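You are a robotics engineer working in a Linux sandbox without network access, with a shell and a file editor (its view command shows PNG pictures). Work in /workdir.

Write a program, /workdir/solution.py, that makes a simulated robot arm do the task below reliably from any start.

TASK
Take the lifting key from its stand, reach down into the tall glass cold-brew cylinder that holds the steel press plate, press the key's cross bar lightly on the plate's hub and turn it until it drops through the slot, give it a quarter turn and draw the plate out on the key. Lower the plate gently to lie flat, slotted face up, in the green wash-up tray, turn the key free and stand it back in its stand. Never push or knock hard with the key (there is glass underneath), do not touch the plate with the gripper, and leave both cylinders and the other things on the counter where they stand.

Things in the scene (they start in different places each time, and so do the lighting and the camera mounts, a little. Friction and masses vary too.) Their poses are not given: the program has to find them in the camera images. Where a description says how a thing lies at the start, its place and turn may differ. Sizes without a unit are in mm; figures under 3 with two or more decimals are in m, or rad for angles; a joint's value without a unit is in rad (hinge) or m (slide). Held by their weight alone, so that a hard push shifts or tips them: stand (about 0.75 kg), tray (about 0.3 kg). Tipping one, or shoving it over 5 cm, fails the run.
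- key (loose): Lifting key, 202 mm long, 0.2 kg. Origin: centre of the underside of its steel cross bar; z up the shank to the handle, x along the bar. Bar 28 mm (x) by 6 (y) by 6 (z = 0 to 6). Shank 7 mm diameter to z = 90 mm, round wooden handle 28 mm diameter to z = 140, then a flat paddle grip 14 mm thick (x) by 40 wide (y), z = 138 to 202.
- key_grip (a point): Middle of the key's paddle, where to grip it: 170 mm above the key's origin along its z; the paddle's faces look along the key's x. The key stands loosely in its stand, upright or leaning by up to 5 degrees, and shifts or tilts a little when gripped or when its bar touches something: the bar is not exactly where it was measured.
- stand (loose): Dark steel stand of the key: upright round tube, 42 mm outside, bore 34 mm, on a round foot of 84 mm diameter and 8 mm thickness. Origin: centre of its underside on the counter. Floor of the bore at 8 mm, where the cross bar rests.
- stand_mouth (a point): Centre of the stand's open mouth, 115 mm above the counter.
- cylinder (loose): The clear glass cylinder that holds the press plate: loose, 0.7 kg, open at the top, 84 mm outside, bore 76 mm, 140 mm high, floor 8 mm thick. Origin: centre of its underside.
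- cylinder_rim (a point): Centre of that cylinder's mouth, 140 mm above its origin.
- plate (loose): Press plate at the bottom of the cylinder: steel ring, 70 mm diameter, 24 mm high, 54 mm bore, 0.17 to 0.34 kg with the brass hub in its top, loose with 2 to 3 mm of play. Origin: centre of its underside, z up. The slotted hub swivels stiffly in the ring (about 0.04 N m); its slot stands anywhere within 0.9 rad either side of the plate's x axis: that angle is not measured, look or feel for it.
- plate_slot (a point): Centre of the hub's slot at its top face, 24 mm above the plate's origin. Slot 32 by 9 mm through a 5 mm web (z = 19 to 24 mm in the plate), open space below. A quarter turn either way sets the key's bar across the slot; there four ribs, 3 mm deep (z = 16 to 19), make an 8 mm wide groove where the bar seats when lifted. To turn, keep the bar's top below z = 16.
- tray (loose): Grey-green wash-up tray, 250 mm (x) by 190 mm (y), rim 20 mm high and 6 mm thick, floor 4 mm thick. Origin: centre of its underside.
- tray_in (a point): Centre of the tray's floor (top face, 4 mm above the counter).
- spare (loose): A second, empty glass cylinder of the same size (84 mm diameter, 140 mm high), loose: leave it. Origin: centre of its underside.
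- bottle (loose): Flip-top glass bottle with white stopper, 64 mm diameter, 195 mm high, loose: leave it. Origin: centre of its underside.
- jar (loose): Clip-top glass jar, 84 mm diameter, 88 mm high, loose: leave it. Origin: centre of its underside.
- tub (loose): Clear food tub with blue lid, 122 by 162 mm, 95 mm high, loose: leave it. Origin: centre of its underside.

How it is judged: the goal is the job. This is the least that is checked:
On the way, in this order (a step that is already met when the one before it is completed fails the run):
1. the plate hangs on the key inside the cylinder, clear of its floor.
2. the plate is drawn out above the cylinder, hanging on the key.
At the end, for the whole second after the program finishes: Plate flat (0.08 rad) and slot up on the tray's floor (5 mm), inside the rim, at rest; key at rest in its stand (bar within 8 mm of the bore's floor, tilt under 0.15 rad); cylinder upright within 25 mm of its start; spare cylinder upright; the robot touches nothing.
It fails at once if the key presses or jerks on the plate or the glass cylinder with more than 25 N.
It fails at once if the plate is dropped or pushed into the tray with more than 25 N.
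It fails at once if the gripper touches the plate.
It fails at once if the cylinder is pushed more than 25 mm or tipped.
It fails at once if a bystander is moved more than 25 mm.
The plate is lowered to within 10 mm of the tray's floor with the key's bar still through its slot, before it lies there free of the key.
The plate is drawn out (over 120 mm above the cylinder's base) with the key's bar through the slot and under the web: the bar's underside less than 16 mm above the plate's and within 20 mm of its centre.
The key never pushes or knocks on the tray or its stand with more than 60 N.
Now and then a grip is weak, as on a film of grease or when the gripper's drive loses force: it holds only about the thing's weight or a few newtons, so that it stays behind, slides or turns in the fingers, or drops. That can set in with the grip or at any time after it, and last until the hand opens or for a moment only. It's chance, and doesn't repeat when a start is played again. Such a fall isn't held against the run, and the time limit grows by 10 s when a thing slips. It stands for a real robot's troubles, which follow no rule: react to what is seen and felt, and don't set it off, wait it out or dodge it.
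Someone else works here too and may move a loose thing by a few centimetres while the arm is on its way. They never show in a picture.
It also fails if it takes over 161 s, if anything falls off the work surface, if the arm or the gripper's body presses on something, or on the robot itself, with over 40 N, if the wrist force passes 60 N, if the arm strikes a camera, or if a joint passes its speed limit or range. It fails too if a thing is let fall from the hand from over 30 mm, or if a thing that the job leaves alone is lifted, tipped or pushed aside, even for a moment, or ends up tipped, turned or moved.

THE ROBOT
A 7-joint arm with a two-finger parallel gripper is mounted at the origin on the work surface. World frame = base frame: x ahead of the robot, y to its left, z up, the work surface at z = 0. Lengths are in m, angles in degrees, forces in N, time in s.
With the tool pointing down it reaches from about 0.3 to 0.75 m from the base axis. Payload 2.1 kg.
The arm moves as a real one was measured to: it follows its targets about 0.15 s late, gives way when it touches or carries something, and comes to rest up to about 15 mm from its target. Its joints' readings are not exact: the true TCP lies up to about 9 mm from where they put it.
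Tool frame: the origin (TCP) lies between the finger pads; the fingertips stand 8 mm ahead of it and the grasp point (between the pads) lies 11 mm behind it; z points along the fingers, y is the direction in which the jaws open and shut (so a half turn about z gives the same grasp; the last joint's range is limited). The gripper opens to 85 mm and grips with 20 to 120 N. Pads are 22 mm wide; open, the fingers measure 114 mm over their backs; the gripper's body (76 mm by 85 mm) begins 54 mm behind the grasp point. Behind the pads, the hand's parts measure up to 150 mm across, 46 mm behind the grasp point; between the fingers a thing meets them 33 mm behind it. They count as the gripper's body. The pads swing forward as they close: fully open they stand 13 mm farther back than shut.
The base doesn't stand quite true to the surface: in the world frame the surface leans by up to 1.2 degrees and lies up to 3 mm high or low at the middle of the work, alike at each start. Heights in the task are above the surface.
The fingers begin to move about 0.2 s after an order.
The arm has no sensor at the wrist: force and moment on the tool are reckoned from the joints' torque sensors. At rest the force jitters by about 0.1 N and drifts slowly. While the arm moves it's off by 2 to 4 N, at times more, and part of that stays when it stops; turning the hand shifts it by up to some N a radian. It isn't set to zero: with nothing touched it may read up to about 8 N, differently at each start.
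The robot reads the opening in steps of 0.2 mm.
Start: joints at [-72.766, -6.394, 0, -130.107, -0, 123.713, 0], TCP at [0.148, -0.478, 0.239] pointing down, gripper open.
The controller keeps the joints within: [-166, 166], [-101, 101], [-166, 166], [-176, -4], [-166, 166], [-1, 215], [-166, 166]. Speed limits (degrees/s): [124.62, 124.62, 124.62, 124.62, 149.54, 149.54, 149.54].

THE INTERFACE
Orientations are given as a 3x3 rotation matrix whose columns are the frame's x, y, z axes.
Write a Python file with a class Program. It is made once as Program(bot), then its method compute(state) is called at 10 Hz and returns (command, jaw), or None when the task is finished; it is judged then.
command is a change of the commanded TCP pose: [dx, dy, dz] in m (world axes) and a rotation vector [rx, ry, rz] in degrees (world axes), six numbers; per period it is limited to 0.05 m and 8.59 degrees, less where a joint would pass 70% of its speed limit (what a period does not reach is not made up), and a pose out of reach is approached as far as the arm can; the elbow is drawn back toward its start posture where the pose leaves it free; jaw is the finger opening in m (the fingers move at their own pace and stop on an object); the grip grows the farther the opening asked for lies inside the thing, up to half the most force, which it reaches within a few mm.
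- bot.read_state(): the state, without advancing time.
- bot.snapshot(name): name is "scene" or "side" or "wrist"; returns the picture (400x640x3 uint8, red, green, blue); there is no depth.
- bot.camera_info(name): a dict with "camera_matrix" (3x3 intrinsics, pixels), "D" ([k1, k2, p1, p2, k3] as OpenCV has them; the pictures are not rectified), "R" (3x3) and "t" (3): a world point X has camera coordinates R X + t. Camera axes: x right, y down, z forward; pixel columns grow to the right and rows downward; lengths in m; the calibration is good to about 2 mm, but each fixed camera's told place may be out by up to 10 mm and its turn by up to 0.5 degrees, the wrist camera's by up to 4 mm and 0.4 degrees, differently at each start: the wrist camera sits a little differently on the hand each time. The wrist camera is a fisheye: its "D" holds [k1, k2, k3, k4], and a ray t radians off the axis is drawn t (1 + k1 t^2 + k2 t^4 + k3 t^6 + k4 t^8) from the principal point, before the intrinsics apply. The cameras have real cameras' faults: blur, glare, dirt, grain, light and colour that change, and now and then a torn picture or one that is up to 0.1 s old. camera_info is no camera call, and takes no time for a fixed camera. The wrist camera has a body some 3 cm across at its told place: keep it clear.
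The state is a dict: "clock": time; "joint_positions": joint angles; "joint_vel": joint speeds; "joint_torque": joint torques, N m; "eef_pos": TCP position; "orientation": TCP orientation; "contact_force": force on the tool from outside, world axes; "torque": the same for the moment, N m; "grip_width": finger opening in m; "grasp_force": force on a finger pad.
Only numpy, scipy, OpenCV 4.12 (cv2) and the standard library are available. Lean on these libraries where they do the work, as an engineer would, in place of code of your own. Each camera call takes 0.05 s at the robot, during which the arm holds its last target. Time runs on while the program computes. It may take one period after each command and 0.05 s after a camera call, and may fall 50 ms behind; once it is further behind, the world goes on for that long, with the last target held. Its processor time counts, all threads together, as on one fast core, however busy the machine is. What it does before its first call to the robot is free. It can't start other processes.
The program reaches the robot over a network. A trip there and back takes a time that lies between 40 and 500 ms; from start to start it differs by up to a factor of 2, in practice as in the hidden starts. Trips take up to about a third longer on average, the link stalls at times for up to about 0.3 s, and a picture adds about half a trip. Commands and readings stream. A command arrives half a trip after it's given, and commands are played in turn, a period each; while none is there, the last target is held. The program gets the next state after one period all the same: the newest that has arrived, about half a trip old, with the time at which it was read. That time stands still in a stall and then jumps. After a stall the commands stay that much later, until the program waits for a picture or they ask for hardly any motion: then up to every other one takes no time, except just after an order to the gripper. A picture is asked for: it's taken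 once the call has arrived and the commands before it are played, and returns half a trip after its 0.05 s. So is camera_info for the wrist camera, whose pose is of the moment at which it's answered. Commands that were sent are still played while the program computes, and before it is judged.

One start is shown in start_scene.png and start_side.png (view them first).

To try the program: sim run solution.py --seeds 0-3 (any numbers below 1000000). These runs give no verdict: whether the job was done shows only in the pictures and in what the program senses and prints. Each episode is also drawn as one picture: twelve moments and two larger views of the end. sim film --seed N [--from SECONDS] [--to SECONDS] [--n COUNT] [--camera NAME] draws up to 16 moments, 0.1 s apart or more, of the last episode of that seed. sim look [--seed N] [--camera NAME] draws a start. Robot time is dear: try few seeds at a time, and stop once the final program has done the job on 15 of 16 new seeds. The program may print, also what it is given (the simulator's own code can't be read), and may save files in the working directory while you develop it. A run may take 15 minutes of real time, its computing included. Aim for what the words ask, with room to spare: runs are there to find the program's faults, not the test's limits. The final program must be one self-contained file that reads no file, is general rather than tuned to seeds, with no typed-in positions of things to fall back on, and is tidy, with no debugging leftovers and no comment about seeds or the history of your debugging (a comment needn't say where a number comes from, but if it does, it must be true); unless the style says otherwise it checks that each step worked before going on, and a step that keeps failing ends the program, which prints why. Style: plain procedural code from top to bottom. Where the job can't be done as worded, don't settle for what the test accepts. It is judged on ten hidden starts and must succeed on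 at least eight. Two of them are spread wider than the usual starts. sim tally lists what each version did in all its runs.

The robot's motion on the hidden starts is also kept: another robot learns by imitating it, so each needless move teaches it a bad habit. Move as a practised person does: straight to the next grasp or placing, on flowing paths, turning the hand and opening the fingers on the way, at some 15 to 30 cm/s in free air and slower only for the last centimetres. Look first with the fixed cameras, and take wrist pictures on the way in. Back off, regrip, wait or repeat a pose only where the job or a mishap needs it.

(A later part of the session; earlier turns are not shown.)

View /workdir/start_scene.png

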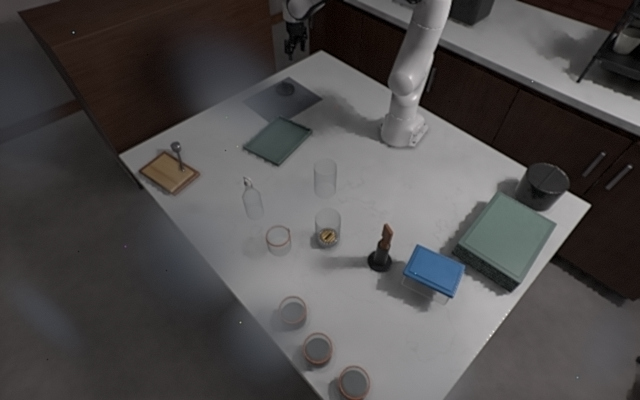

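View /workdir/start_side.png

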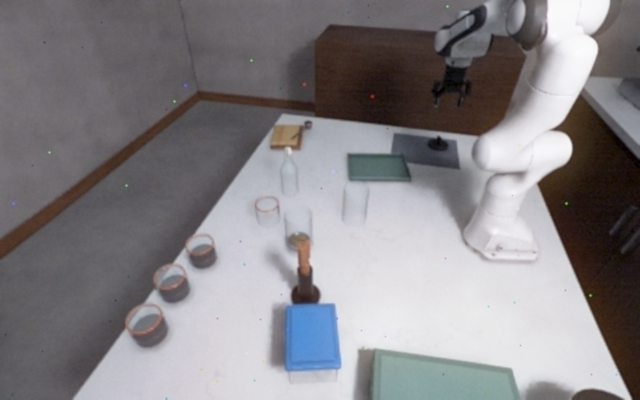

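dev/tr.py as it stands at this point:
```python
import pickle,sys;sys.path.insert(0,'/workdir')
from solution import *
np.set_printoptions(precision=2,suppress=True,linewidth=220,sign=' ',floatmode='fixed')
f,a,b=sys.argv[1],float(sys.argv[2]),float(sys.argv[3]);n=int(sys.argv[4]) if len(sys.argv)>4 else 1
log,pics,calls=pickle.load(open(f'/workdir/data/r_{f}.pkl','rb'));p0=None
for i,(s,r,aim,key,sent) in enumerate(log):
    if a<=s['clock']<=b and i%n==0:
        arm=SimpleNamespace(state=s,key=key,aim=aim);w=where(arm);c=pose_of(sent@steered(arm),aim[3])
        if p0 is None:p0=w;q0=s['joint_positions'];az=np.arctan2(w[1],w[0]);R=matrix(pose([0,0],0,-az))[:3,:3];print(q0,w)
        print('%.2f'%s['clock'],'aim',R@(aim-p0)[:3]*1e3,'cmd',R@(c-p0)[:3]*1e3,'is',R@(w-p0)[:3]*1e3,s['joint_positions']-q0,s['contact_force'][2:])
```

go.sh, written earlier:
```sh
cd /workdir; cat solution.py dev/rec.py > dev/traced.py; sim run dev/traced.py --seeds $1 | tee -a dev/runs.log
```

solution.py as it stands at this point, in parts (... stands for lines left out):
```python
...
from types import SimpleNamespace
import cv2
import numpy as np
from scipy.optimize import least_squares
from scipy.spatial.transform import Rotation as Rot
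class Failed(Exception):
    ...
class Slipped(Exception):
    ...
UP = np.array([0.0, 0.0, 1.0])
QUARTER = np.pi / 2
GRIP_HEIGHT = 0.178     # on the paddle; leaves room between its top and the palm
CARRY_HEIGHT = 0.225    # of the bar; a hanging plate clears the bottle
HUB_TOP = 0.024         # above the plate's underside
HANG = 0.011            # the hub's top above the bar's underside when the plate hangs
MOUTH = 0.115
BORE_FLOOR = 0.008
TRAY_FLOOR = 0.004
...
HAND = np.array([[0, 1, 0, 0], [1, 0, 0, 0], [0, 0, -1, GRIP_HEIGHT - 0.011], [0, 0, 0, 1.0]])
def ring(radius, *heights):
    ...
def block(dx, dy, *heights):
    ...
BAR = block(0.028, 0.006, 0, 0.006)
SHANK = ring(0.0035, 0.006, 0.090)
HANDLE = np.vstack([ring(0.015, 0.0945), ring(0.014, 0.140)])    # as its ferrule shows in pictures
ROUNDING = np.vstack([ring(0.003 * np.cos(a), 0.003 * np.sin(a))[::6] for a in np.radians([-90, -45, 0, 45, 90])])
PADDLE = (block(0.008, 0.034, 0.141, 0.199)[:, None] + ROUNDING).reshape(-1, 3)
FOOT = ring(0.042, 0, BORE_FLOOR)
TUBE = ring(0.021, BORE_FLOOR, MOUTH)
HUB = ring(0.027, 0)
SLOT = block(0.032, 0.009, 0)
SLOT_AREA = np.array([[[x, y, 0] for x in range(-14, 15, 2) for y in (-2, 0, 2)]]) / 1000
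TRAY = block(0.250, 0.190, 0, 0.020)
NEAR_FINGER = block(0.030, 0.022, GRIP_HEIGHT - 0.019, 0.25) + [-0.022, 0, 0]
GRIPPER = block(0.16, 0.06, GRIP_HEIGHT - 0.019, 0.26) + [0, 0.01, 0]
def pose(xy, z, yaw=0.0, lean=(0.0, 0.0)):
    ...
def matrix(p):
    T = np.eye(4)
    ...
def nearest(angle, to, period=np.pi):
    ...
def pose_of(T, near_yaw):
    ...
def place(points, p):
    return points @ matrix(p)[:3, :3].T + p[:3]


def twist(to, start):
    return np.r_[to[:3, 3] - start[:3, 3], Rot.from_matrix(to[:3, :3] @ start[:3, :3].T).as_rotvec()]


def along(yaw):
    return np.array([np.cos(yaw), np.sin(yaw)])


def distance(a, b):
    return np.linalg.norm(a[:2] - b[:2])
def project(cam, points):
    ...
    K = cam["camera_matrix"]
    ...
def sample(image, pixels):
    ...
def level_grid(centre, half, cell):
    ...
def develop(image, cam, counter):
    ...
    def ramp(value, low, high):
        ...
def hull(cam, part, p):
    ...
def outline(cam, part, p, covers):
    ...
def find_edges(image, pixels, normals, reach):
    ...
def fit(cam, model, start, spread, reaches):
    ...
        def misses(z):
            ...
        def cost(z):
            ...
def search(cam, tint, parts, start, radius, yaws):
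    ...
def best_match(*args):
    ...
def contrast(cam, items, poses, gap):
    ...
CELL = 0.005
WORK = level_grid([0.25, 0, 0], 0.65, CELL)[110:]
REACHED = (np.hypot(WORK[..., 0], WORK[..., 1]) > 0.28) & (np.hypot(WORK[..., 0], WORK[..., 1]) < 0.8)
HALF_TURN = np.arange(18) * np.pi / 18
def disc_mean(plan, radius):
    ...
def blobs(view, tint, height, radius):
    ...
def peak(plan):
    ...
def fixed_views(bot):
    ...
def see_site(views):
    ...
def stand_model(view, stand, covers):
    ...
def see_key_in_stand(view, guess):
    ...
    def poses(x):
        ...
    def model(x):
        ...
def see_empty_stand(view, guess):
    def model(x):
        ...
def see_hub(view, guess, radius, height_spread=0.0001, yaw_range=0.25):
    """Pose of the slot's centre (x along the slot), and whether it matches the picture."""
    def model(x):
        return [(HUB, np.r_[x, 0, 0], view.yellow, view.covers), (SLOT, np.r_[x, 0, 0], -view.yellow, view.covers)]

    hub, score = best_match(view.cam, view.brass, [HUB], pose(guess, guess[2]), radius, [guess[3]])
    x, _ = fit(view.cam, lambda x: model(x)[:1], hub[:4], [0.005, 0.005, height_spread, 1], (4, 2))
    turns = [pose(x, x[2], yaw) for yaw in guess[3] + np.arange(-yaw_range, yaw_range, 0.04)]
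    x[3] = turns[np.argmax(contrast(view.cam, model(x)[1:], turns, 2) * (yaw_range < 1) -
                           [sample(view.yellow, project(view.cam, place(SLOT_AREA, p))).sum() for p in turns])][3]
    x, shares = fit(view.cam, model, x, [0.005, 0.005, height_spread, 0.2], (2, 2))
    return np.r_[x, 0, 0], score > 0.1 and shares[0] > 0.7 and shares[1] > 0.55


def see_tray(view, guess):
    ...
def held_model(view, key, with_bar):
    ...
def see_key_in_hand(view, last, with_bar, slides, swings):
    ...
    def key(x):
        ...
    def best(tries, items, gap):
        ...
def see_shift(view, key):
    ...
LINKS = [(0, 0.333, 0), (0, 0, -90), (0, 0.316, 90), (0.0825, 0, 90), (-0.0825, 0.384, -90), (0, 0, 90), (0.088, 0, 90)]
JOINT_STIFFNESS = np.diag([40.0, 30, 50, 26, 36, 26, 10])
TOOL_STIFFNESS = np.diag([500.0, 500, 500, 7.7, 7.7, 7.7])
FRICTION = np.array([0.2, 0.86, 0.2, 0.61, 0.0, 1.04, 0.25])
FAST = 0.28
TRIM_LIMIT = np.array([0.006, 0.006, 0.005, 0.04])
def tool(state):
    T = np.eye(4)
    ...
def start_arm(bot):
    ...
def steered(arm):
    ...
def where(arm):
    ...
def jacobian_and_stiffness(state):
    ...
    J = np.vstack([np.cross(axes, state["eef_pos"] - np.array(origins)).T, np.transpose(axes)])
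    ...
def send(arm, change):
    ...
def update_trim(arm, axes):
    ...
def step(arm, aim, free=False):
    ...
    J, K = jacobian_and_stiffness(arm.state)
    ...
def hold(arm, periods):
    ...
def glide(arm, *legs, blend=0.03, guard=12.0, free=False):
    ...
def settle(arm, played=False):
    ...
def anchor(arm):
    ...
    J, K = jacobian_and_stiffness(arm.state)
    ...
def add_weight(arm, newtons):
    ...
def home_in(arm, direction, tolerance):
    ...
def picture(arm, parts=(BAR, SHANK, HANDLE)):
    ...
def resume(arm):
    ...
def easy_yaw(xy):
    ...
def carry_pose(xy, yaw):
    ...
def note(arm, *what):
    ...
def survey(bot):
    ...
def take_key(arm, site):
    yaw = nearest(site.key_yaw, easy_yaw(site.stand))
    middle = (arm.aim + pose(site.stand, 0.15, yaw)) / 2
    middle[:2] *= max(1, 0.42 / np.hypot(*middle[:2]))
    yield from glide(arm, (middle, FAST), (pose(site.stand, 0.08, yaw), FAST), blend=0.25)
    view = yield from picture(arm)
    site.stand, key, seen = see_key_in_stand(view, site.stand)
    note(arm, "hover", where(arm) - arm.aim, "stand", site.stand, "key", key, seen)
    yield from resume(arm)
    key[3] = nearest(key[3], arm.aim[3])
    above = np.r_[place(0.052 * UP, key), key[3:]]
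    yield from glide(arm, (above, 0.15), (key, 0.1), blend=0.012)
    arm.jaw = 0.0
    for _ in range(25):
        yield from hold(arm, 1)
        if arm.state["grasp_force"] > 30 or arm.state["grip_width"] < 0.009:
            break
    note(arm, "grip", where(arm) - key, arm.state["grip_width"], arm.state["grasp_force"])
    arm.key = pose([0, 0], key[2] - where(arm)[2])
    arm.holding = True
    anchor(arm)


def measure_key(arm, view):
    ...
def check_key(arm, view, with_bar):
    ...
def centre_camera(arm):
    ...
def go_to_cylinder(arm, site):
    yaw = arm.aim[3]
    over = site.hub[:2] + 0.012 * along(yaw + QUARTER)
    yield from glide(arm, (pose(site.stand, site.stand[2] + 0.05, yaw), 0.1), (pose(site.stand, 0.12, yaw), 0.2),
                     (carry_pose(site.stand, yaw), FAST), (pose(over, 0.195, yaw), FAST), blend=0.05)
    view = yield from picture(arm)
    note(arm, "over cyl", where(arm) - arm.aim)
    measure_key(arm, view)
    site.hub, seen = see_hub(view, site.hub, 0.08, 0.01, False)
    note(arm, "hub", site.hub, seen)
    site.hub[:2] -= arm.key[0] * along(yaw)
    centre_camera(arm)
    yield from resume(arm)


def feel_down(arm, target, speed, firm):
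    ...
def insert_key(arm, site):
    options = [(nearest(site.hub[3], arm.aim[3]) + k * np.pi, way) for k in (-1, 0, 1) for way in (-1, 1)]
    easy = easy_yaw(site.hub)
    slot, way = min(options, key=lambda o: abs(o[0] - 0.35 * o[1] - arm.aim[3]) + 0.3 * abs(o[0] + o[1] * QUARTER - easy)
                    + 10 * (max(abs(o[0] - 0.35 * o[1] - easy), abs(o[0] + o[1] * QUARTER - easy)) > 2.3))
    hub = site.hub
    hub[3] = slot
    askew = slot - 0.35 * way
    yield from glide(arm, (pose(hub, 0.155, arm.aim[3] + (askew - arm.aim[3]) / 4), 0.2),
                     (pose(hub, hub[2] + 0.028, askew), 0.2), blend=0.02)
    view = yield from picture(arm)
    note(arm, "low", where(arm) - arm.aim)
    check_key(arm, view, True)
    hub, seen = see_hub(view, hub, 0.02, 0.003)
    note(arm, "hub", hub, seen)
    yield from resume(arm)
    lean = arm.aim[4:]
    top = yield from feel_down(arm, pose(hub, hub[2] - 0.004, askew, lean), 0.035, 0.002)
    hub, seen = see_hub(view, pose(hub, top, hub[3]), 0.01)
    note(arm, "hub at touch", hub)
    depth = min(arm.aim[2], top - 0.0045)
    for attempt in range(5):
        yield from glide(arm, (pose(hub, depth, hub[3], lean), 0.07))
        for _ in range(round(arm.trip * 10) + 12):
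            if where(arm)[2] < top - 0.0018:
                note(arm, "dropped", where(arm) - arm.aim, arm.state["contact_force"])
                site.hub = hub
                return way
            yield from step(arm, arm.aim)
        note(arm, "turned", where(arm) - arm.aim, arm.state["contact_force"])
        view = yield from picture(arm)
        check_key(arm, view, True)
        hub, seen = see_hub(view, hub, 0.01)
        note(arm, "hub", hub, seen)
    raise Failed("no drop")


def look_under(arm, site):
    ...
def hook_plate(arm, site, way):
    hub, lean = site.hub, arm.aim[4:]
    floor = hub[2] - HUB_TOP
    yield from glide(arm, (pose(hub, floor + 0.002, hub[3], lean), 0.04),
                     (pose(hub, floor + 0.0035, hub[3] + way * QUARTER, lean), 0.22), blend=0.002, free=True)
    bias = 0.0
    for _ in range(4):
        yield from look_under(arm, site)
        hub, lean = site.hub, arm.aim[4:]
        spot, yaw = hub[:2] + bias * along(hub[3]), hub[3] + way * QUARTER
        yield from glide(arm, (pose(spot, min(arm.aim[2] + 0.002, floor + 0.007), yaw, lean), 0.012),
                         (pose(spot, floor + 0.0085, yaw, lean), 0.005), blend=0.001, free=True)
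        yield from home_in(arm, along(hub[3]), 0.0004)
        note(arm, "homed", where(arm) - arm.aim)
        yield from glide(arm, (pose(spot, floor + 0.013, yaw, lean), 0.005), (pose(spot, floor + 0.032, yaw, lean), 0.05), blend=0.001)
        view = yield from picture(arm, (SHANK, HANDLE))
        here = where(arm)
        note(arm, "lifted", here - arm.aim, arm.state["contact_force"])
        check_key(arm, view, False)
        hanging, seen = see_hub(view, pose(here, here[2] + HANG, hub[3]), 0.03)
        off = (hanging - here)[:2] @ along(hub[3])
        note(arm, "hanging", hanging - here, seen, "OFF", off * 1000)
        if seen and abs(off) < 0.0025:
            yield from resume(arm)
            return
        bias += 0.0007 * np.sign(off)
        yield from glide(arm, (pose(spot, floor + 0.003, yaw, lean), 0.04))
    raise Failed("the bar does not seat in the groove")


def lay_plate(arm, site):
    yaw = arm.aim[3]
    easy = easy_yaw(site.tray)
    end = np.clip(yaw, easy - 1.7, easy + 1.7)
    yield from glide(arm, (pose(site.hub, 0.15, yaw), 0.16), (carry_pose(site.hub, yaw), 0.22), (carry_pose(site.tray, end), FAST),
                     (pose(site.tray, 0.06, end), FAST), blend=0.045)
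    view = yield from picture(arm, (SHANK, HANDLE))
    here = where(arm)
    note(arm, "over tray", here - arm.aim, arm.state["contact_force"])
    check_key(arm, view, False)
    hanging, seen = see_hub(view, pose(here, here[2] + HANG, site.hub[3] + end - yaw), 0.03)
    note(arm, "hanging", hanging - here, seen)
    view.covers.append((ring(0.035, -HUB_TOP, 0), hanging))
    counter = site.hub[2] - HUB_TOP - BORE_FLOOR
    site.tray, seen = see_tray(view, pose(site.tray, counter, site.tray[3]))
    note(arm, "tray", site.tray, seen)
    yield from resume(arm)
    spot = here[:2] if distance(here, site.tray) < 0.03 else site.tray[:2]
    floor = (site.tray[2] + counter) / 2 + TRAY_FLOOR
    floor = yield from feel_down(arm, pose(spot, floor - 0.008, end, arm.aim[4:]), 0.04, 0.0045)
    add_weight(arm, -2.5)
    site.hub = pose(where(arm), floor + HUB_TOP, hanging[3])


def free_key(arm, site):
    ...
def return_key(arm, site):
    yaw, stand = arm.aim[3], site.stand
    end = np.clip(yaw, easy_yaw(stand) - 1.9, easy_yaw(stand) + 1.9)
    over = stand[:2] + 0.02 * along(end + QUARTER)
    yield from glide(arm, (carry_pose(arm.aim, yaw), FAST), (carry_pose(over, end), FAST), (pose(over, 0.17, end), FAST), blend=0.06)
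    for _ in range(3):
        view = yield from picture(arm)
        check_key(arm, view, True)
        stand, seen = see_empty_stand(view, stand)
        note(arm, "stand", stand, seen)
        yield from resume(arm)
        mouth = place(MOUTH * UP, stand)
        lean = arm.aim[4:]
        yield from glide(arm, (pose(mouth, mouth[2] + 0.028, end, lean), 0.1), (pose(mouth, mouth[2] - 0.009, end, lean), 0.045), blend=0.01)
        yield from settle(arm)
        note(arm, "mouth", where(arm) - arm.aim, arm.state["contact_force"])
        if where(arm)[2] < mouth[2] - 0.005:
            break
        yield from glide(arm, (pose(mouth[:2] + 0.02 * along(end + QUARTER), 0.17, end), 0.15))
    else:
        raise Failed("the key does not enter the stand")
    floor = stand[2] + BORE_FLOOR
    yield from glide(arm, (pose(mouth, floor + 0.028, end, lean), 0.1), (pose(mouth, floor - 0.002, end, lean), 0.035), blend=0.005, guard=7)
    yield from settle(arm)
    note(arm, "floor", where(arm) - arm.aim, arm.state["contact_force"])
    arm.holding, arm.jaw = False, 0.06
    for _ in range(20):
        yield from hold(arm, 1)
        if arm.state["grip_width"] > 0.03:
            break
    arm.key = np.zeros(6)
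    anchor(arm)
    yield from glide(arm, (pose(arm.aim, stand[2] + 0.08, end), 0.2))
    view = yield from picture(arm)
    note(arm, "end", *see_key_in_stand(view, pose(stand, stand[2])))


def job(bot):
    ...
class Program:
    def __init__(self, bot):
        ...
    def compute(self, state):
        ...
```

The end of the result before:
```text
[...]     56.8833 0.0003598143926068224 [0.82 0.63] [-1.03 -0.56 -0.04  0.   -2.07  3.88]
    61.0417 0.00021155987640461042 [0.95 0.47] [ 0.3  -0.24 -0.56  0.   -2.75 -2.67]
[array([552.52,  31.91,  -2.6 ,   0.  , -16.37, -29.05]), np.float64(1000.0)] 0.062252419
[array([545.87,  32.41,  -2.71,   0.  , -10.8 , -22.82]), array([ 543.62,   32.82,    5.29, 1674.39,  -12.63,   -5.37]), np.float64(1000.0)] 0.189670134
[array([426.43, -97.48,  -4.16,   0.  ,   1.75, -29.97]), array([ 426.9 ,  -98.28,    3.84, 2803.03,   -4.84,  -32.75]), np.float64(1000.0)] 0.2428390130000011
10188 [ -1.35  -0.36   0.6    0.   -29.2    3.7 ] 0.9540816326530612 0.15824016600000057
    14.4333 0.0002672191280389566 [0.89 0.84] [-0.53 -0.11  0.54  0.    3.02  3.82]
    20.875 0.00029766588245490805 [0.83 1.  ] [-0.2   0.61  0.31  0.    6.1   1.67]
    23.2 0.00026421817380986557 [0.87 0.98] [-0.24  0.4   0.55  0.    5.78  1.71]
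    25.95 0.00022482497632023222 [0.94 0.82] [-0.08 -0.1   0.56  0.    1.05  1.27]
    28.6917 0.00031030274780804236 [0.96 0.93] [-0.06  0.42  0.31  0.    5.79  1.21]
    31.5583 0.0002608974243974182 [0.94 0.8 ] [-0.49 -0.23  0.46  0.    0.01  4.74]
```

```bash
cd /workdir; python3 - <<'E'
s=open('solution.py').read()
def rep(a,b):
    global s
    assert s.count(a)==1,(s.count(a),a)
    s=s.replace(a,b)
rep("""(pose(site.stand, site.stand[2] + 0.05, yaw), 0.1), (pose(site.stand, 0.12, yaw), 0.2),
                     (carry_pose(site.stand, yaw), FAST), (pose(over, 0.195, yaw), FAST), blend=0.05)""",
"""(above(site.stand, 0.05, yaw), 0.1), (above(site.stand, 0.125, yaw), 0.2),
                     (above(site.stand, CARRY_HEIGHT, yaw), FAST), (pose(over, 0.195, yaw, site.stand[4:]), FAST), blend=0.05)""")
rep("def along(yaw):",'''def above(p, height, yaw):
    """The pose at this height on p's own axis."""
    return np.r_[place(height * UP, p), yaw, p[4:]]


def along(yaw):''')
rep("""    above = np.r_[place(0.052 * UP, key), key[3:]]
    yield from glide(arm, (above, 0.15)""","""    site.hub[4:] = site.stand[4:]
    yield from glide(arm, (above(key, 0.052, key[3]), 0.15)""")
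rep("[(HUB, np.r_[x, 0, 0], view.yellow, view.covers), (SLOT, np.r_[x, 0, 0], -view.yellow, view.covers)]","[(HUB, np.r_[x, guess[4:]], view.yellow, view.covers), (SLOT, np.r_[x, guess[4:]], -view.yellow, view.covers)]")
rep("return np.r_[x, 0, 0], score > 0.1","return np.r_[x, guess[4:]], score > 0.1")
rep("see_hub(view, site.hub, 0.08, 0.01, False)","see_hub(view, site.hub, 0.08, 0.01, QUARTER)")
rep("""(pose(hub, 0.155, arm.aim[3] + (askew - arm.aim[3]) / 4), 0.2),
                     (pose(hub, hub[2] + 0.028, askew), 0.2)""","""(above(hub, 0.125, arm.aim[3] + (askew - arm.aim[3]) / 4), 0.2),
                     (above(hub, 0.028, askew), 0.2)""")
rep("see_hub(view, pose(hub, top, hub[3]), 0.01)","see_hub(view, pose(hub, top, hub[3], hub[4:]), 0.01)")
rep("spot, yaw = hub[:2] + bias","spot, yaw = place(-0.014 * UP, hub)[:2] + bias")
rep("hub[3]), 0.03)\n        off","hub[3], here[4:]), 0.03)\n        off")
rep("""(pose(site.hub, 0.15, yaw), 0.16), (carry_pose(site.hub, yaw), 0.22)""","""(pose(above(site.hub, 0.09, yaw), 0.15, yaw, arm.aim[4:]), 0.16), (carry_pose(site.hub, yaw), 0.22)""")
rep("(pose(site.tray, 0.06, end), FAST)","(pose(site.tray, 0.06, end, site.stand[4:]), FAST)")
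rep("floor + HUB_TOP, hanging[3])","floor + HUB_TOP, hanging[3], site.stand[4:])")
rep("(pose(over, 0.17, end), FAST)","(pose(over, 0.17, end, stand[4:]), FAST)")
rep("along(end + QUARTER), 0.17, end), 0.15)","along(end + QUARTER), 0.17, end, lean), 0.15)")
rep("(pose(mouth, floor + 0.028, end, lean), 0.1), (pose(mouth, floor - 0.002, end, lean), 0.035)","(above(stand, BORE_FLOOR + 0.028, end), 0.1), (above(stand, BORE_FLOOR - 0.002, end), 0.035)")
rep("(pose(arm.aim, stand[2] + 0.08, end), 0.2)","(above(arm.aim, 0.07, end), 0.2)")
open('solution.py','w').write(s)
E
bash dev/go.sh 0-3
```

```text
seed 0: ran (58.72 s, 1.98 s of it while the program computed)
  peaks (forces smoothed over 0.04 s; joint_speed as a share of its limit): {'wrist_N': 12.04, 'joint_speed': 0.42}
  printed:
    /workdir/data/r_15662.pkl
    namespace(stand=array([0.6 , 0.13, 0.  , 0.  , 0.  , 0.  ]), key_yaw=np.float64(2.2689280275926285), hub=array([0.48, 0.12, 0.03, 0.  , 0.  , 0.  ]), tray=array([ 0.47, -0.27,  0.  ,  0.  ,  0.  ,  0.  ])) [0.8  0.33 0.81]
    6.9 hover [-1.05  3.29 -1.25 -3.91 14.84  6.72] stand [617.41 118.88  -0.4    0.   -17.2  -34.66] key [ 616.67  117.98    7.6  2278.39  -24.29  -33.15] True
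    9.2 grip [-1.63 -0.25 -2.81 -1.71 -1.05 -0.91] 0.013255 58.87994885444641
    12.2 over cyl [ -4.84  -3.61   1.49  -3.7  -30.13  -5.5 ]
    12.2 in hand [-1.2   4.73  2.92  0.    1.45  3.62] 0.9301548205489092
    12.2 hub [  508.56   105.13    24.86 -1541.16   -17.2    -34.66] True
    14.6 low [-0.95  2.63 -3.04 -0.8   6.99  7.96]
    14.6    check 0.0004183243068881812 [0.95 0.51]
    14.6 hub [  504.92   106.47    28.87 -1538.65   -17.2    -34.66] True
    16.2 feel [ 0.07  0.85  3.92 -0.26  1.63 -1.78] [-8.2  -3.03 -2.26]
    16.2 hub at touch [  504.94   106.47    28.79 -1540.31   -17.2    -34.66]
    17.9 dropped [-1.13 -1.15  1.99 11.15  1.49 -0.73] [-7.76 -1.51 -7.96]
    21.2 under [-2.38 -0.22  0.96 -0.91  0.82  9.76] [ 3.26  1.63 -5.52]
    21.2    check 0.0002118987939362099 [0.7 1. ]
    21.4 hub [  501.43   102.66    28.79 -1463.97   -17.2    -34.66] True miss along/across 3.452139635744412 -1.502255049171412 94.45485605557981 19.545160955722558
    23.2 homed [ 1.18  0.22 -2.17 -4.91  0.31 -2.61]
    25.5 lifted [-1.35 -1.34 -0.7   5.06 -1.8  -0.07] [  2.51   1.82 -10.01]
    25.5    check 0.00037927009287911935 [0.66 1.  ]
    25.5 hanging [  -0.86    0.82   11.   1519.09    0.      0.  ] True OFF -0.9066135855048685
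    30.1 over tray [ -2.41   3.86  -0.64   6.08  -5.37 -12.11] [ 2.55  2.83 -8.47]
    30.1    check 0.0005524892699693495 [0.86 1.  ]
    30.1 hanging [  -1.19    0.52   11.   1593.26   22.57   46.77] True
    30.1 tray [ 478.96 -294.62   -0.47  -75.34    0.      0.  ] True
    33.1 feel [ 2.67 -2.72  4.01 -1.8   0.26  7.94] [-1.29  2.43  2.03]
    33.9 feel [ 3.06 -2.51  7.77 -2.98  3.11  5.58] [-2.12  1.93  8.33]
    37.1 under [ 2.68  0.75 -2.4  -1.88 16.18 -1.41] [-7.51 -1.45 -5.73]
    37.1    check 0.0001892209779078967 [0.89 0.73]
    37.3 hub [  481.83  -282.77    21.94 -1456.97   -17.2    -34.66] True miss along/across -13.842911799788174 -1.3043004315324545 -1.449701493269999 22.40557612891374
    39.7 homed [ 0.3  -0.54  1.55 -1.2   0.79 -1.2 ]
    41.7 out [-0.59  0.82  2.15  0.52  0.4  -1.56] [-5.98 -1.09 -6.45]
    41.7    check 0.0002643915833448367 [0.93 0.84]
    41.7 left [-0.7  -1.22  0.    5.17  0.    0.  ] True
    45.9    check 0.000190169237248822 [1.   0.59]
    45.9 stand [623.57 110.27   1.05   0.   -13.15 -42.3 ] True
    48.0 mouth [  0.88  -6.03   7.43   3.92 -18.72  -4.83] [-8.07 -4.1   3.18]
    49.7    check 0.0001346095017302439 [1.   0.67]
    49.7 stand [622.17 111.74   1.5    0.   -12.93 -37.59] True
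    52.0 mouth [-1.9  -0.22 -1.87 -1.94  2.07  0.74] [-6.58 -3.12 -6.33]
    54.5 floor [ 1.17  1.28  0.5  -3.85  7.64  0.07] [-8.63 -0.94 -0.99]
    57.1 end [620.96 113.15   0.98   0.   -12.04 -37.96] [ 622.87  112.81    8.98 1663.35   -2.47  -63.93] True
seed 1: ran (60.32 s, 1.85 s of it while the program computed)
  peaks (forces smoothed over 0.04 s; joint_speed as a share of its limit): {'wrist_N': 7.89, 'joint_speed': 0.42}
  printed:
    /workdir/data/r_15659.pkl
    namespace(stand=array([0.56, 0.21, 0.  , 0.  , 0.  , 0.  ]), key_yaw=np.float64(0.0), hub=array([0.43, 0.37, 0.03, 0.  , 0.  , 0.  ]), tray=array([ 0.47, -0.16,  0.  ,  0.17,  0.  ,  0.  ])) [0.76 0.53 0.86]
    7.6 hover [ 0.63  4.37 -1.83 -2.7  17.93  1.49] stand [579.46 206.3    1.     0.    -4.66 -33.97] key [ 580.87  204.04    9.   2976.93  -15.99  -45.83] True
    10.2 grip [-4.69 -1.22 -2.87 -2.24 -2.32  9.52] 0.013255 53.40314269065857
    12.0 over cyl [  3.83  -6.99   6.15   4.62 -25.15  -7.34]
    12.0 in hand [ 2.9   7.59  2.    0.   11.63  0.43] 0.8095173871837865
    12.0 hub [433.98 357.43  32.   189.2   -4.66 -33.97] False
    15.5 low [-3.78  2.36 -7.01  2.54  7.95 12.36]
    15.5    check 0.000386251351940669 [0.86 0.69]
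    15.5 hub [431.62 368.77  29.66 149.63  -4.66 -33.97] True
    17.5 feel [-0.84  1.46  4.47  0.55  4.51 -0.21] [-8.04  4.87  1.14]
    17.5 hub at touch [431.62 368.59  30.13 157.57  -4.66 -33.97]
    19.8 dropped [-0.14 -0.42  1.43  1.49  1.01 -5.02] [-5.2   3.66 -3.49]
    23.3 under [ 1.01 -1.27  1.15  1.2  -9.89 -3.17] [ 2.45  5.64 -1.14]
    23.3    check 0.00021332846820569447 [0.86 0.96]
    23.4 hub [434.21 367.18  30.12 182.72  -4.66 -33.97] True miss along/across 1.5263532517109375 -0.4223329593826168 91.38558277182942 19.340545221671114
    24.6 homed [-0.36  1.07 -1.72 -4.41  0.91 -1.34]
    27.1 lifted [-0.61 -1.86 -0.4   2.95  1.69 -1.54] [ 2.75  3.72 -5.45]
    27.1    check 0.0001931120549553714 [0.88 0.96]
    27.1 hanging [  -1.52    1.35   10.99 1544.65    0.      0.  ] True OFF -1.2509171862628132
    32.4 over tray [  0.3    1.9   -1.19 -14.62   0.18 -11.54] [-0.04  5.5  -5.19]
    32.4    check 0.00044048312847175567 [0.88 0.98]
    32.4 hanging [  -1.3    -0.09   11.   1587.02    4.48   45.51] True
    32.4 tray [ 467.88 -184.05   -9.6   160.88    0.      0.  ] True
    35.1 feel [ 4.27 -0.48  8.76 -5.92  2.11  2.06] [0.14 4.53 7.12]
    38.3 under [-2.04 -0.24 -2.55  3.42  1.4  17.05] [ 0.16 -1.55 -3.52]
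    38.3    check 0.00028986959541313205 [0.95 0.54]
    38.5 hub [  467.41  -158.64    23.02 -2938.17    -4.66   -33.97] True miss along/across 4.97803816275224 -1.2056125708209562 0.7468544859745646 22.547885375337007
    39.9 homed [ 0.96 -0.93 -4.23 -3.73 -0.21 -2.3 ]
    42.0 out [-1.01  1.45  2.49 -0.6   1.46 -2.22] [-1.13 -1.61 -1.6 ]
    42.0    check 0.0003559535219339808 [0.91 0.6 ]
    42.0 left [ -0.27   0.82  -0.   -17.69   0.     0.  ] True
    46.0    check 0.0002457273855710426 [0.93 0.48]
    46.0 stand [525.23 259.21   1.4    0.    37.32  16.43] True
    48.8 mouth [ 0.95 -3.21  7.07 -0.21 -7.87 -5.04] [ 0.1  -2.9   5.85]
    50.7    check 0.00024944979765247413 [0.93 0.38]
    50.7 stand [525.3  260.7    1.85   0.    -7.39 -32.76] True
    53.3 mouth [-1.81  1.46 -5.79 -3.72  3.12  6.5 ] [-0.8  -1.77 -1.1 ]
    55.9 floor [ -0.14   0.87  -0.23 -10.24   5.67   9.08] [-1.06 -0.78  1.4 ]
    58.6 end [524.86 263.08   1.56   0.   -16.77 -29.31] [524.96 267.9    9.56 183.62  19.73 -30.06] True
seed 2: ran (69.93 s, 2.12 s of it while the program computed)
  peaks (forces smoothed over 0.04 s; joint_speed as a share of its limit): {'wrist_N': 14.71, 'joint_speed': 0.42}; upsets: ['tray was moved 19 mm at 36.3 s']
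  printed:
    /workdir/data/r_15661.pkl
    namespace(stand=array([ 0.43, -0.07,  0.  ,  0.  ,  0.  ,  0.  ]), key_yaw=np.float64(2.792526803190927), hub=array([0.52, 0.12, 0.03, 0.  , 0.  , 0.  ]), tray=array([ 0.55, -0.24,  0.  ,  0.35,  0.  ,  0.  ])) [0.72 0.46 0.76]
    6.3 hover [ 1.53 -1.93 -3.08 -3.75 -2.09 -1.45] stand [426.41 -97.42  -4.02   0.     1.46 -30.59] key [ 426.73  -97.8     3.98 2801.11   -1.83  -32.34] True
    8.8 grip [-2.24  4.47 -1.26  2.33 13.86  3.85] 0.013255 58.74517321586609
    12.4 over cyl [ -5.73  -0.12  -0.76 -14.17   0.31   1.25]
    12.4 in hand [  0.23  -3.59  -0.57   0.   -44.3   -4.73] 0.9347587719298245
    12.4 hub [521.71  97.65  23.81 430.71   1.46 -30.59] True
    15.5 low [ 1.26  1.03 -0.49 -3.23 -0.58  9.64]
    15.5    check 0.0008577348455965108 [0.96 0.54]
    15.5 hub [515.11  99.12  25.93 449.28   1.46 -30.59] True
    17.2 feel [ 1.65  0.24  7.4   2.12 -1.11 -0.55] [-5.17 -1.31  2.98]
    17.2 hub at touch [515.58  98.28  29.32 457.38   1.46 -30.59]
    19.7 turned [  3.38  -0.88   7.62  -3.48  -1.27 -19.9 ] [-2.86  2.65  0.6 ]
    20.6    check 0.0005742427727766754 [0.95 0.71]
    20.6 hub [515.66  99.83  29.32 450.37   1.46 -30.59] True
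    21.5 dropped [ -0.64   0.75   4.6    2.38  -2.12 -13.49] [-3.55  1.04 -5.02]
    24.7 under [ 0.48 -0.27 -0.48 -1.05 -2.35 -6.07] [ 0.3   1.29 -3.75]
    24.7    check 0.001364272124721472 [0.52 0.69]
    24.9 hub [519.29 101.91  29.32 457.55   1.46 -30.59] True miss along/across 3.860207030297563 0.717765868880178 90.49275428213193 20.976006118632778
    28.0 homed [ 0.42 -0.01 -0.12  0.23 -1.39  4.54]
    30.3 lifted [-1.16 -0.57 -1.54  0.3  -2.    2.39] [-1.61  0.2  -7.04]
    30.3    check 0.0011349170458918709 [0.67 0.69]
    30.3 hanging [   0.18    0.05   11.   1582.63    0.      0.  ] True OFF 0.18326455628112395
    34.8 over tray [ -5.72  -3.47  -2.92  17.77 -18.4    4.93] [-0.67  1.36 -8.78]
    34.8    check 0.0001677916462538149 [0.89 0.54]
    34.8 hanging [  -0.07    0.17   11.   1576.49   16.95   25.66] True
    34.8 tray [ 536.81 -269.98  -18.82  298.93    0.      0.  ] True
    37.9 feel [ 2.61  2.25 14.51 -1.15  7.08  1.42] [-2.07  5.42 10.56]
    40.0 under [ 3.71  0.34 -2.3  -0.17 16.05 -7.95] [-2.06  1.04 -1.73]
    40.0    check 0.001466637250583586 [0.59 0.65]
    40.2 hub [  543.8   -264.74    23.75 -2705.73     1.46   -30.59] True miss along/across -1.7067607531504794 -2.1192690947994732 -61.81253872439791 23.634764764852008
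    55.7 homed [  0.83  -0.44  -5.22 -14.01   4.21   3.79]
    57.7 out [-0.62  0.08 -4.12 -6.6   3.8  11.72] [-0.28 -0.52 -7.22]
    57.7    check 0.000777125348216324 [0.78 0.83]
    57.7 left [ -3.87  -5.22  -0.   -22.38   0.     0.  ] False
    61.0    check 0.00011866569265672348 [1.   0.69]
    61.0 stand [ 429.67 -105.84   -3.75    0.    -11.28  -28.96] True
    63.3 mouth [ 0.31  3.27 -2.21 -5.87  5.62  5.61] [-0.07  0.41 -3.82]
    65.8 floor [ 0.61  1.37 -0.    0.81 13.35  3.01] [-2.06 -0.43 -2.91]
    68.3 end [ 430.11 -105.06   -4.57    0.    -25.53  -27.  ] [ 431.31 -105.83    3.43  411.92  -38.96  -45.87] True
seed 3: ran (70.9 s, 2.04 s of it while the program computed)
  peaks (forces smoothed over 0.04 s; joint_speed as a share of its limit): {'wrist_N': 9.61, 'joint_speed': 0.43}; upsets: ['tray was moved 25 mm at 4.4 s']
  printed:
    /workdir/data/r_15664.pkl
    namespace(stand=array([0.54, 0.04, 0.  , 0.  , 0.  , 0.  ]), key_yaw=np.float64(0.0), hub=array([0.54, 0.27, 0.03, 0.  , 0.  , 0.  ]), tray=array([ 0.43, -0.29,  0.  ,  0.  ,  0.  ,  0.  ])) [0.73 0.51 0.85]
    7.3 hover [ 1.03  4.34 -3.13 -5.02 16.9  -2.97] stand [546.64  36.21  -0.74   0.     0.4  -36.99] key [546.25  32.38   7.26 488.88 -27.28 -33.21] True
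    10.4 grip [ 0.4  -0.95 -1.19 -7.17 -3.44  9.51] 0.013255 58.60657274723053
    14.2 over cyl [  2.89   6.54  -0.73 -17.45   3.22  -7.34]
    14.2 in hand [ 1.24  6.84  0.75  0.    9.11 -4.88] 0.8879791499599037
    14.2 hub [  548.24   265.62    25.9  -1449.43     0.4    -36.99] True
    17.8 low [  1.45  -0.4    0.5    2.09 -14.39  10.72]
    17.8    check 4.9754224944191615e-05 [0.81 0.35]
    17.8 hub [  545.55   267.54    29.33 -1460.12     0.4    -36.99] True
    20.1 feel [ 0.59  1.07  6.96 -0.22  1.93 -2.86] [-1.04  0.15  5.64]
    20.1 hub at touch [  544.71   267.33    32.29 -1451.4      0.4    -36.99]
    21.9 dropped [-0.03 -1.93  3.28 31.39 -4.41 -4.19] [-0.08 -0.13 -0.57]
    25.4 under [  0.06  -2.54  -0.22   2.49 -25.46  -5.03] [ 0.34  0.98 -2.6 ]
    25.4    check 0.00041815531398919014 [0.93 0.96]
    25.5 hub [  543.47   264.74    32.28 -1390.22     0.4    -36.99] True miss along/across -0.18411058310655348 -1.2792827493371577 93.37475099968565 20.71916816869067
    29.0 homed [ 0.72  0.48  1.09  3.17 11.59  5.4 ]
    31.6 lifted [-1.07  0.93 -1.52  1.37 18.26  4.49] [ 3.29 -0.49 -4.4 ]
    31.6    check 0.0004894549443783859 [1.   0.96]
    31.6 hanging [   4.82  -14.61   11.   1575.39    0.      0.  ] False OFF 15.235544010414406
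    33.7 under [-4.7  -1.09 -2.03 -7.21 17.66  6.74] [ 1.63  0.6  -1.05]
    33.7    check 0.0003440066468815209 [0.95 0.96]
    33.9 hub [  540.61   262.28    32.28 -1228.79     0.4    -36.99] True miss along/across 1.7295961654925516 0.7850939404480763 99.66417021248051 23.021012084523722
    37.9 homed [ 1.01  0.19 -3.46 11.97  3.43  1.39]
    40.5 lifted [-0.93 -1.01 -0.36 10.68  2.77  2.59] [ 0.38 -0.74 -4.  ]
    40.5    check 0.0003880637685698284 [0.95 0.96]
    40.5 hanging [   0.75    1.64   11.   1559.9     0.      0.  ] True OFF -1.290186589580644
    46.0 over tray [ -8.56  -1.72   0.86   6.07 -13.49 -10.33] [ 0.97  2.11 -5.68]
    46.0    check 0.0007804548603405543 [0.81 0.85]
    46.0 hanging [   0.5     1.82   11.   1557.31   13.09   47.31] True
    46.0 tray [ 416.22 -281.84   -2.26   67.96    0.      0.  ] True
    48.9 feel [ 3.44 -1.37  2.93 -2.93  0.33  4.58] [-0.44  2.5   3.59]
    49.8 feel [ 3.41 -1.51  6.75 -2.78  0.05  4.  ] [-0.99  3.05 10.19]
    53.0 under [-0.99  1.01 -3.82 -0.53  5.26  9.08] [-1.84  0.23 -1.4 ]
    53.0    check 0.0002954846193376469 [0.93 0.46]
    53.2 hub [  420.93  -282.2     21.76 -1258.33     0.4    -36.99] True miss along/across -5.676812918743891 -1.246014559453345 -1.8602758853489765 23.806105226837776
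    54.8 homed [ 1.62  0.41 -6.   -0.16  0.83 -2.8 ]
    57.0 out [-0.51  0.84  2.09 -6.84  3.68 -4.26] [ 0.47 -1.09 -3.29]
    57.0    check 0.0007222100827445798 [0.74 0.62]
    57.0 left [-0.21 -1.05 -0.01  8.28  0.    0.  ] True
    61.1    check 0.0001382075441912704 [0.93 0.4 ]
    61.1 stand [549.53  33.41  -0.84   0.   -11.28 -37.66] True
    63.7 mouth [-1.33  1.1  -0.96 -2.46  1.88  4.81] [-2.03  1.04 -0.79]
    66.3 floor [ 1.97  1.35  1.59 -0.79  7.48  5.39] [-2.05  0.86  0.2 ]
    69.2 end [548.81  34.76  -2.48   0.    -6.82 -27.72] [ 550.88   35.57    5.52 1841.99    8.55  -52.3 ] True
seed 0 drawn, picture: /workdir/pics/film_22_0.png
seed 1 drawn, picture: /workdir/pics/film_22_1.png
seed 2 drawn, picture: /workdir/pics/film_22_2.png
seed 3 drawn, picture: /workdir/pics/film_22_3.png
4 run
```

```bash
cd /workdir; python3 dev/tr.py 15659 9.8 13; sim film --seed 1 --from 9.5 --to 15.5 --n 12 --camera side; python3 dev/tr.py 15664 25.4 31.6 2
```

```text
[  10.83   14.72   10.03 -114.06   -5.18  129.92  -56.63] [ 0.57  0.20  0.01 -0.17 -0.01 -0.03]
9.82 aim [ 5.80 -1.71  2.71] cmd [ 8.68 -4.51  1.05] is [ 0.00  0.00  0.00] [ 0.00  0.00  0.00  0.00  0.00  0.00  0.00] [ 1.72]
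9.91 aim [ 5.80 -1.71  2.71] cmd [ 8.68 -4.51  1.05] is [ 0.63 -0.24  0.04] [ 0.30 -0.00 -0.30  0.00 -0.00  0.09 -0.00] [ 1.13]
10.05 aim [ 5.80 -1.71  2.71] cmd [ 8.68 -4.51  1.05] is [ 0.88 -0.79 -0.07] [ 0.80  0.00 -0.80 -0.00  0.00  0.14 -0.00] [ 0.97]
10.15 aim [ 1.04 -1.06  4.95] cmd [-0.77 -5.05 13.49] is [ 0.89 -1.21  2.70] [ 1.13 -0.00 -1.15 -0.00 -0.00  0.16 -0.00] [ 9.07]
10.25 aim [ 1.48 -0.61 11.45] cmd [-0.39 -4.44 19.99] is [ 1.31 -1.57  2.80] [ 1.45 -0.00 -1.47  0.02  0.00  0.20 -0.00] [ 0.93]
10.36 aim [  2.12   0.06  21.12] cmd [ 0.24 -3.77 29.64] is [ 1.42 -1.62  2.80] [ 1.78 -0.00 -1.77  0.03 -0.00  0.20  0.00] [ 2.97]
10.43 aim [  2.56   0.61  30.95] cmd [ 0.67 -3.20 39.47] is [ 1.48 -1.69  2.80] [ 1.98 -0.00 -1.96  0.04 -0.00  0.20 -0.00] [ 3.52]
10.54 aim [  2.62   0.97  40.81] cmd [ 0.73 -2.84 49.32] is [ 1.60 -2.01  2.83] [ 2.32 -0.00 -2.30  0.05 -0.00  0.21  0.00] [ 3.04]
10.62 aim [  2.53   1.27  51.60] cmd [ 0.62 -2.53 60.11] is [ 1.74 -2.29  2.85] [ 2.53 -0.00 -2.51  0.06 -0.00  0.22  0.00] [ 2.94]
10.75 aim [  2.58   1.78  66.50] cmd [ 0.34 -1.42 75.01] is [ 2.21 -2.83  3.10] [ 2.88 -0.00 -2.87  0.10 -0.00  0.23 -0.00] [-1.38]
10.85 aim [  2.38   2.28  85.45] cmd [ 0.12 -0.25 93.96] is [ 2.20 -3.20  4.50] [ 3.04 -0.00 -3.03  0.37 -0.00 -0.14 -0.09] [-2.67]
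10.96 aim [  2.38   2.28  85.45] cmd [ 0.12 -0.25 93.96] is [ 3.59 -3.96 10.14] [ 3.18 -0.10 -3.16  1.17  0.00 -1.15 -0.26] [-4.10]
11.05 aim [  2.38   2.28  85.45] cmd [ 0.12 -0.25 93.96] is [ 5.30 -5.31 18.36] [ 3.29 -0.47 -3.30  1.95  0.02 -2.26 -0.44] [-3.99]
11.15 aim [  2.38   2.28  85.45] cmd [ 0.12 -0.25 93.96] is [ 6.35 -6.35 29.32] [ 3.41 -1.15 -3.49  2.71  0.22 -3.62 -0.70] [-4.81]
11.22 aim [  2.38   2.28  85.45] cmd [  3.70   6.42  92.95] is [ 10.02   0.08  36.38] [ 3.51 -1.72 -3.62  3.19  0.41 -4.63 -0.89] [-3.76]
12.25 aim [  6.39   3.15  91.16] cmd [  1.16   8.56  92.57] is [  7.34   1.21  90.56] [  4.85  -5.24  -4.86   6.67   1.42 -11.54  -1.59] [-4.17]
12.32 aim [  3.58   8.87  92.93] cmd [-1.63 14.27 94.34] is [  7.34   1.17  90.55] [  4.85  -5.24  -4.86   6.67   1.42 -11.54  -1.59] [-3.97]
12.45 aim [-1.11 18.45 95.89] cmd [-6.32 23.84 97.31] is [  7.34   1.14  90.55] [  4.85  -5.24  -4.87   6.67   1.42 -11.54  -1.59] [-3.82]
12.54 aim [ -7.67  31.85 100.04] cmd [-12.89  37.24 101.46] is [  7.34   1.14  90.55] [  4.85  -5.24  -4.87   6.67   1.42 -11.54  -1.59] [-4.03]
12.64 aim [-15.84  48.52 105.20] cmd [-21.05  53.90 106.62] is [  7.35   1.15  90.56] [  4.85  -5.24  -4.87   6.67   1.42 -11.54  -1.59] [-3.82]
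12.70 aim [-24.20  65.57 110.48] cmd [-29.40  70.96 111.90] is [  7.34   1.14  90.55] [  4.85  -5.24  -4.87   6.67   1.42 -11.54  -1.59] [-3.65]
12.85 aim [-32.55  82.63 115.76] cmd [-37.76  88.02 117.19] is [  7.03   1.50  90.26] [  4.99  -5.24  -4.98   6.64   1.44 -11.54  -1.59] [-3.15]
12.94 aim [-40.91  99.69 121.04] cmd [-46.12 105.06 122.48] is [  5.49   4.02  88.89] [  5.25  -5.24  -5.02   6.48   1.48 -11.54  -1.59] [-3.62]
picture: /workdir/pics/part_0_1.png
[  34.29   14.99   -6.38 -112.62   -1.52  128.03  112.09] [ 0.54  0.26  0.01 -3.02 -0.04 -0.03]
25.54 aim [-0.06  0.03  0.17] cmd [ 0.53  5.15  4.27] is [ 0.00  0.00  0.00] [ 0.00  0.00  0.00  0.00  0.00  0.00  0.00] [-2.58]
25.73 aim [-0.20  0.08  0.56] cmd [-1.32  5.63  7.27] is [-0.00  0.00  0.00] [ 0.00 -0.00 -0.00 -0.00  0.00 -0.00  0.00] [-2.60]
25.95 aim [-0.34  0.14  0.96] cmd [-2.14  5.74  7.46] is [ 0.00 -0.00  0.00] [-0.00  0.00  0.00  0.00 -0.00  0.00  0.00] [-2.57]
26.14 aim [-0.48  0.20  1.35] cmd [-2.54  5.82  7.78] is [-0.00 -0.00 -0.00] [-0.00  0.00 -0.00  0.00 -0.00  0.00  0.01] [-2.72]
26.34 aim [-0.62  0.26  1.74] cmd [-2.75  5.91  8.33] is [ 0.02 -0.00  0.01] [ 0.00 -0.00  0.00  0.00 -0.00  0.00 -0.12] [-2.68]
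26.53 aim [-0.71  0.30  2.44] cmd [-2.65  5.95  9.42] is [ 0.07  0.03  0.00] [-0.00 -0.00  0.01  0.00 -0.00  0.00 -0.60] [-2.71]
26.74 aim [-0.71  0.30  3.31] cmd [-1.86  5.58 10.89] is [ 0.23  0.78  0.17] [-0.13 -0.02  0.19  0.00 -0.00  0.00 -1.21] [-2.77]
26.94 aim [-0.71  0.30  4.29] cmd [-1.68  5.09 12.18] is [ 0.57  1.32  0.69] [-0.49 -0.09  0.56  0.00 -0.00  0.00 -1.86] [-2.44]
27.12 aim [-0.71  0.30  5.22] cmd [-2.15  4.55 13.39] is [ 0.82  1.99  1.01] [-0.81 -0.13  0.91  0.00 -0.00  0.00 -2.54] [-2.30]
27.34 aim [-0.71  0.30  5.22] cmd [-2.71  3.75 13.72] is [ 1.21  2.81  1.84] [-1.17 -0.22  1.30  0.00 -0.00 -0.02 -3.25] [-3.11]
27.54 aim [-0.71  0.30  5.22] cmd [-3.21  2.94 13.93] is [ 1.25  3.08  2.81] [-1.43 -0.33  1.55  0.01 -0.00 -0.10 -3.50] [-3.93]
27.73 aim [-0.71  0.30  5.22] cmd [-3.67  2.31 14.02] is [ 1.24  3.07  4.06] [-1.67 -0.36  1.77  0.19 -0.00 -0.37 -3.69] [-3.95]
27.94 aim [-0.71  0.30  5.22] cmd [-4.12  1.70 13.99] is [ 1.13  2.87  5.18] [-1.93 -0.47  1.99  0.22 -0.00 -0.50 -3.88] [-3.45]
28.15 aim [-0.71  0.30  5.22] cmd [-4.50  1.22 13.63] is [ 0.91  2.33  5.94] [-2.17 -0.56  2.16  0.22 -0.00 -0.59 -3.92] [-3.44]
28.35 aim [-0.71  0.30  5.22] cmd [-4.79  1.03 13.38] is [ 0.67  1.67  6.06] [-2.38 -0.58  2.30  0.22 -0.00 -0.64 -3.92] [-3.29]
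28.55 aim [-0.71  0.30  5.22] cmd [-4.99  1.01 13.21] is [ 0.51  1.28  6.23] [-2.58 -0.61  2.45  0.22 -0.00 -0.68 -3.92] [-3.42]
28.72 aim [-0.71  0.30  5.22] cmd [-5.14  1.08 12.84] is [ 0.38  0.93  6.39] [-2.73 -0.63  2.56  0.22 -0.00 -0.71 -3.92] [-3.49]
28.92 aim [-0.71  0.30  5.22] cmd [-5.31  1.16 12.53] is [ 0.20  0.49  6.34] [-2.91 -0.63  2.68  0.22 -0.00 -0.73 -3.92] [-3.76]
29.15 aim [-0.71  0.30  6.14] cmd [-5.45  1.22 13.45] is [ 0.09  0.47  6.29] [-3.08 -0.63  2.83  0.22 -0.00 -0.74 -3.92] [-3.51]
29.35 aim [-0.71  0.30  7.13] cmd [-5.52  1.26 14.45] is [ 0.00  0.64  6.24] [-3.20 -0.63  2.96  0.22 -0.00 -0.75 -3.92] [-3.46]
29.54 aim [-0.71  0.30  8.13] cmd [-5.56  1.27 15.45] is [-0.08  0.85  6.20] [-3.31 -0.63  3.08  0.22 -0.00 -0.76 -3.92] [-3.23]
29.75 aim [-0.71  0.30  9.12] cmd [-5.55  1.27 16.45] is [-0.25  1.08  6.07] [-3.41 -0.63  3.20  0.21 -0.00 -0.76 -3.92] [-2.89]
29.90 aim [-0.71  0.30 11.67] cmd [-5.53  1.25 18.99] is [-0.25  1.25  6.06] [-3.48 -0.63  3.27  0.21 -0.00 -0.76 -3.92] [-2.89]
30.15 aim [-0.71  0.30 21.55] cmd [-5.51  1.24 28.89] is [-0.27  1.47  6.85] [-3.59 -0.72  3.39  0.20 -0.00 -0.83 -3.92] [-2.36]
30.34 aim [-0.71  0.30 28.72] cmd [-5.39  1.19 36.06] is [-0.50  1.52  7.17] [-3.67 -0.76  3.47  0.20 -0.00 -0.88 -3.92] [-3.60]
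30.54 aim [-0.71  0.30 28.72] cmd [-5.39  1.19 36.06] is [-0.50  1.54  7.23] [-3.75 -0.77  3.54  0.20 -0.00 -0.89 -3.92] [-4.50]
30.75 aim [-0.71  0.30 26.88] cmd [  4.62   1.34  26.91] is [-0.52  1.59  8.50] [-3.83 -0.91  3.61  0.20 -0.00 -0.99 -3.92] [-4.96]
```

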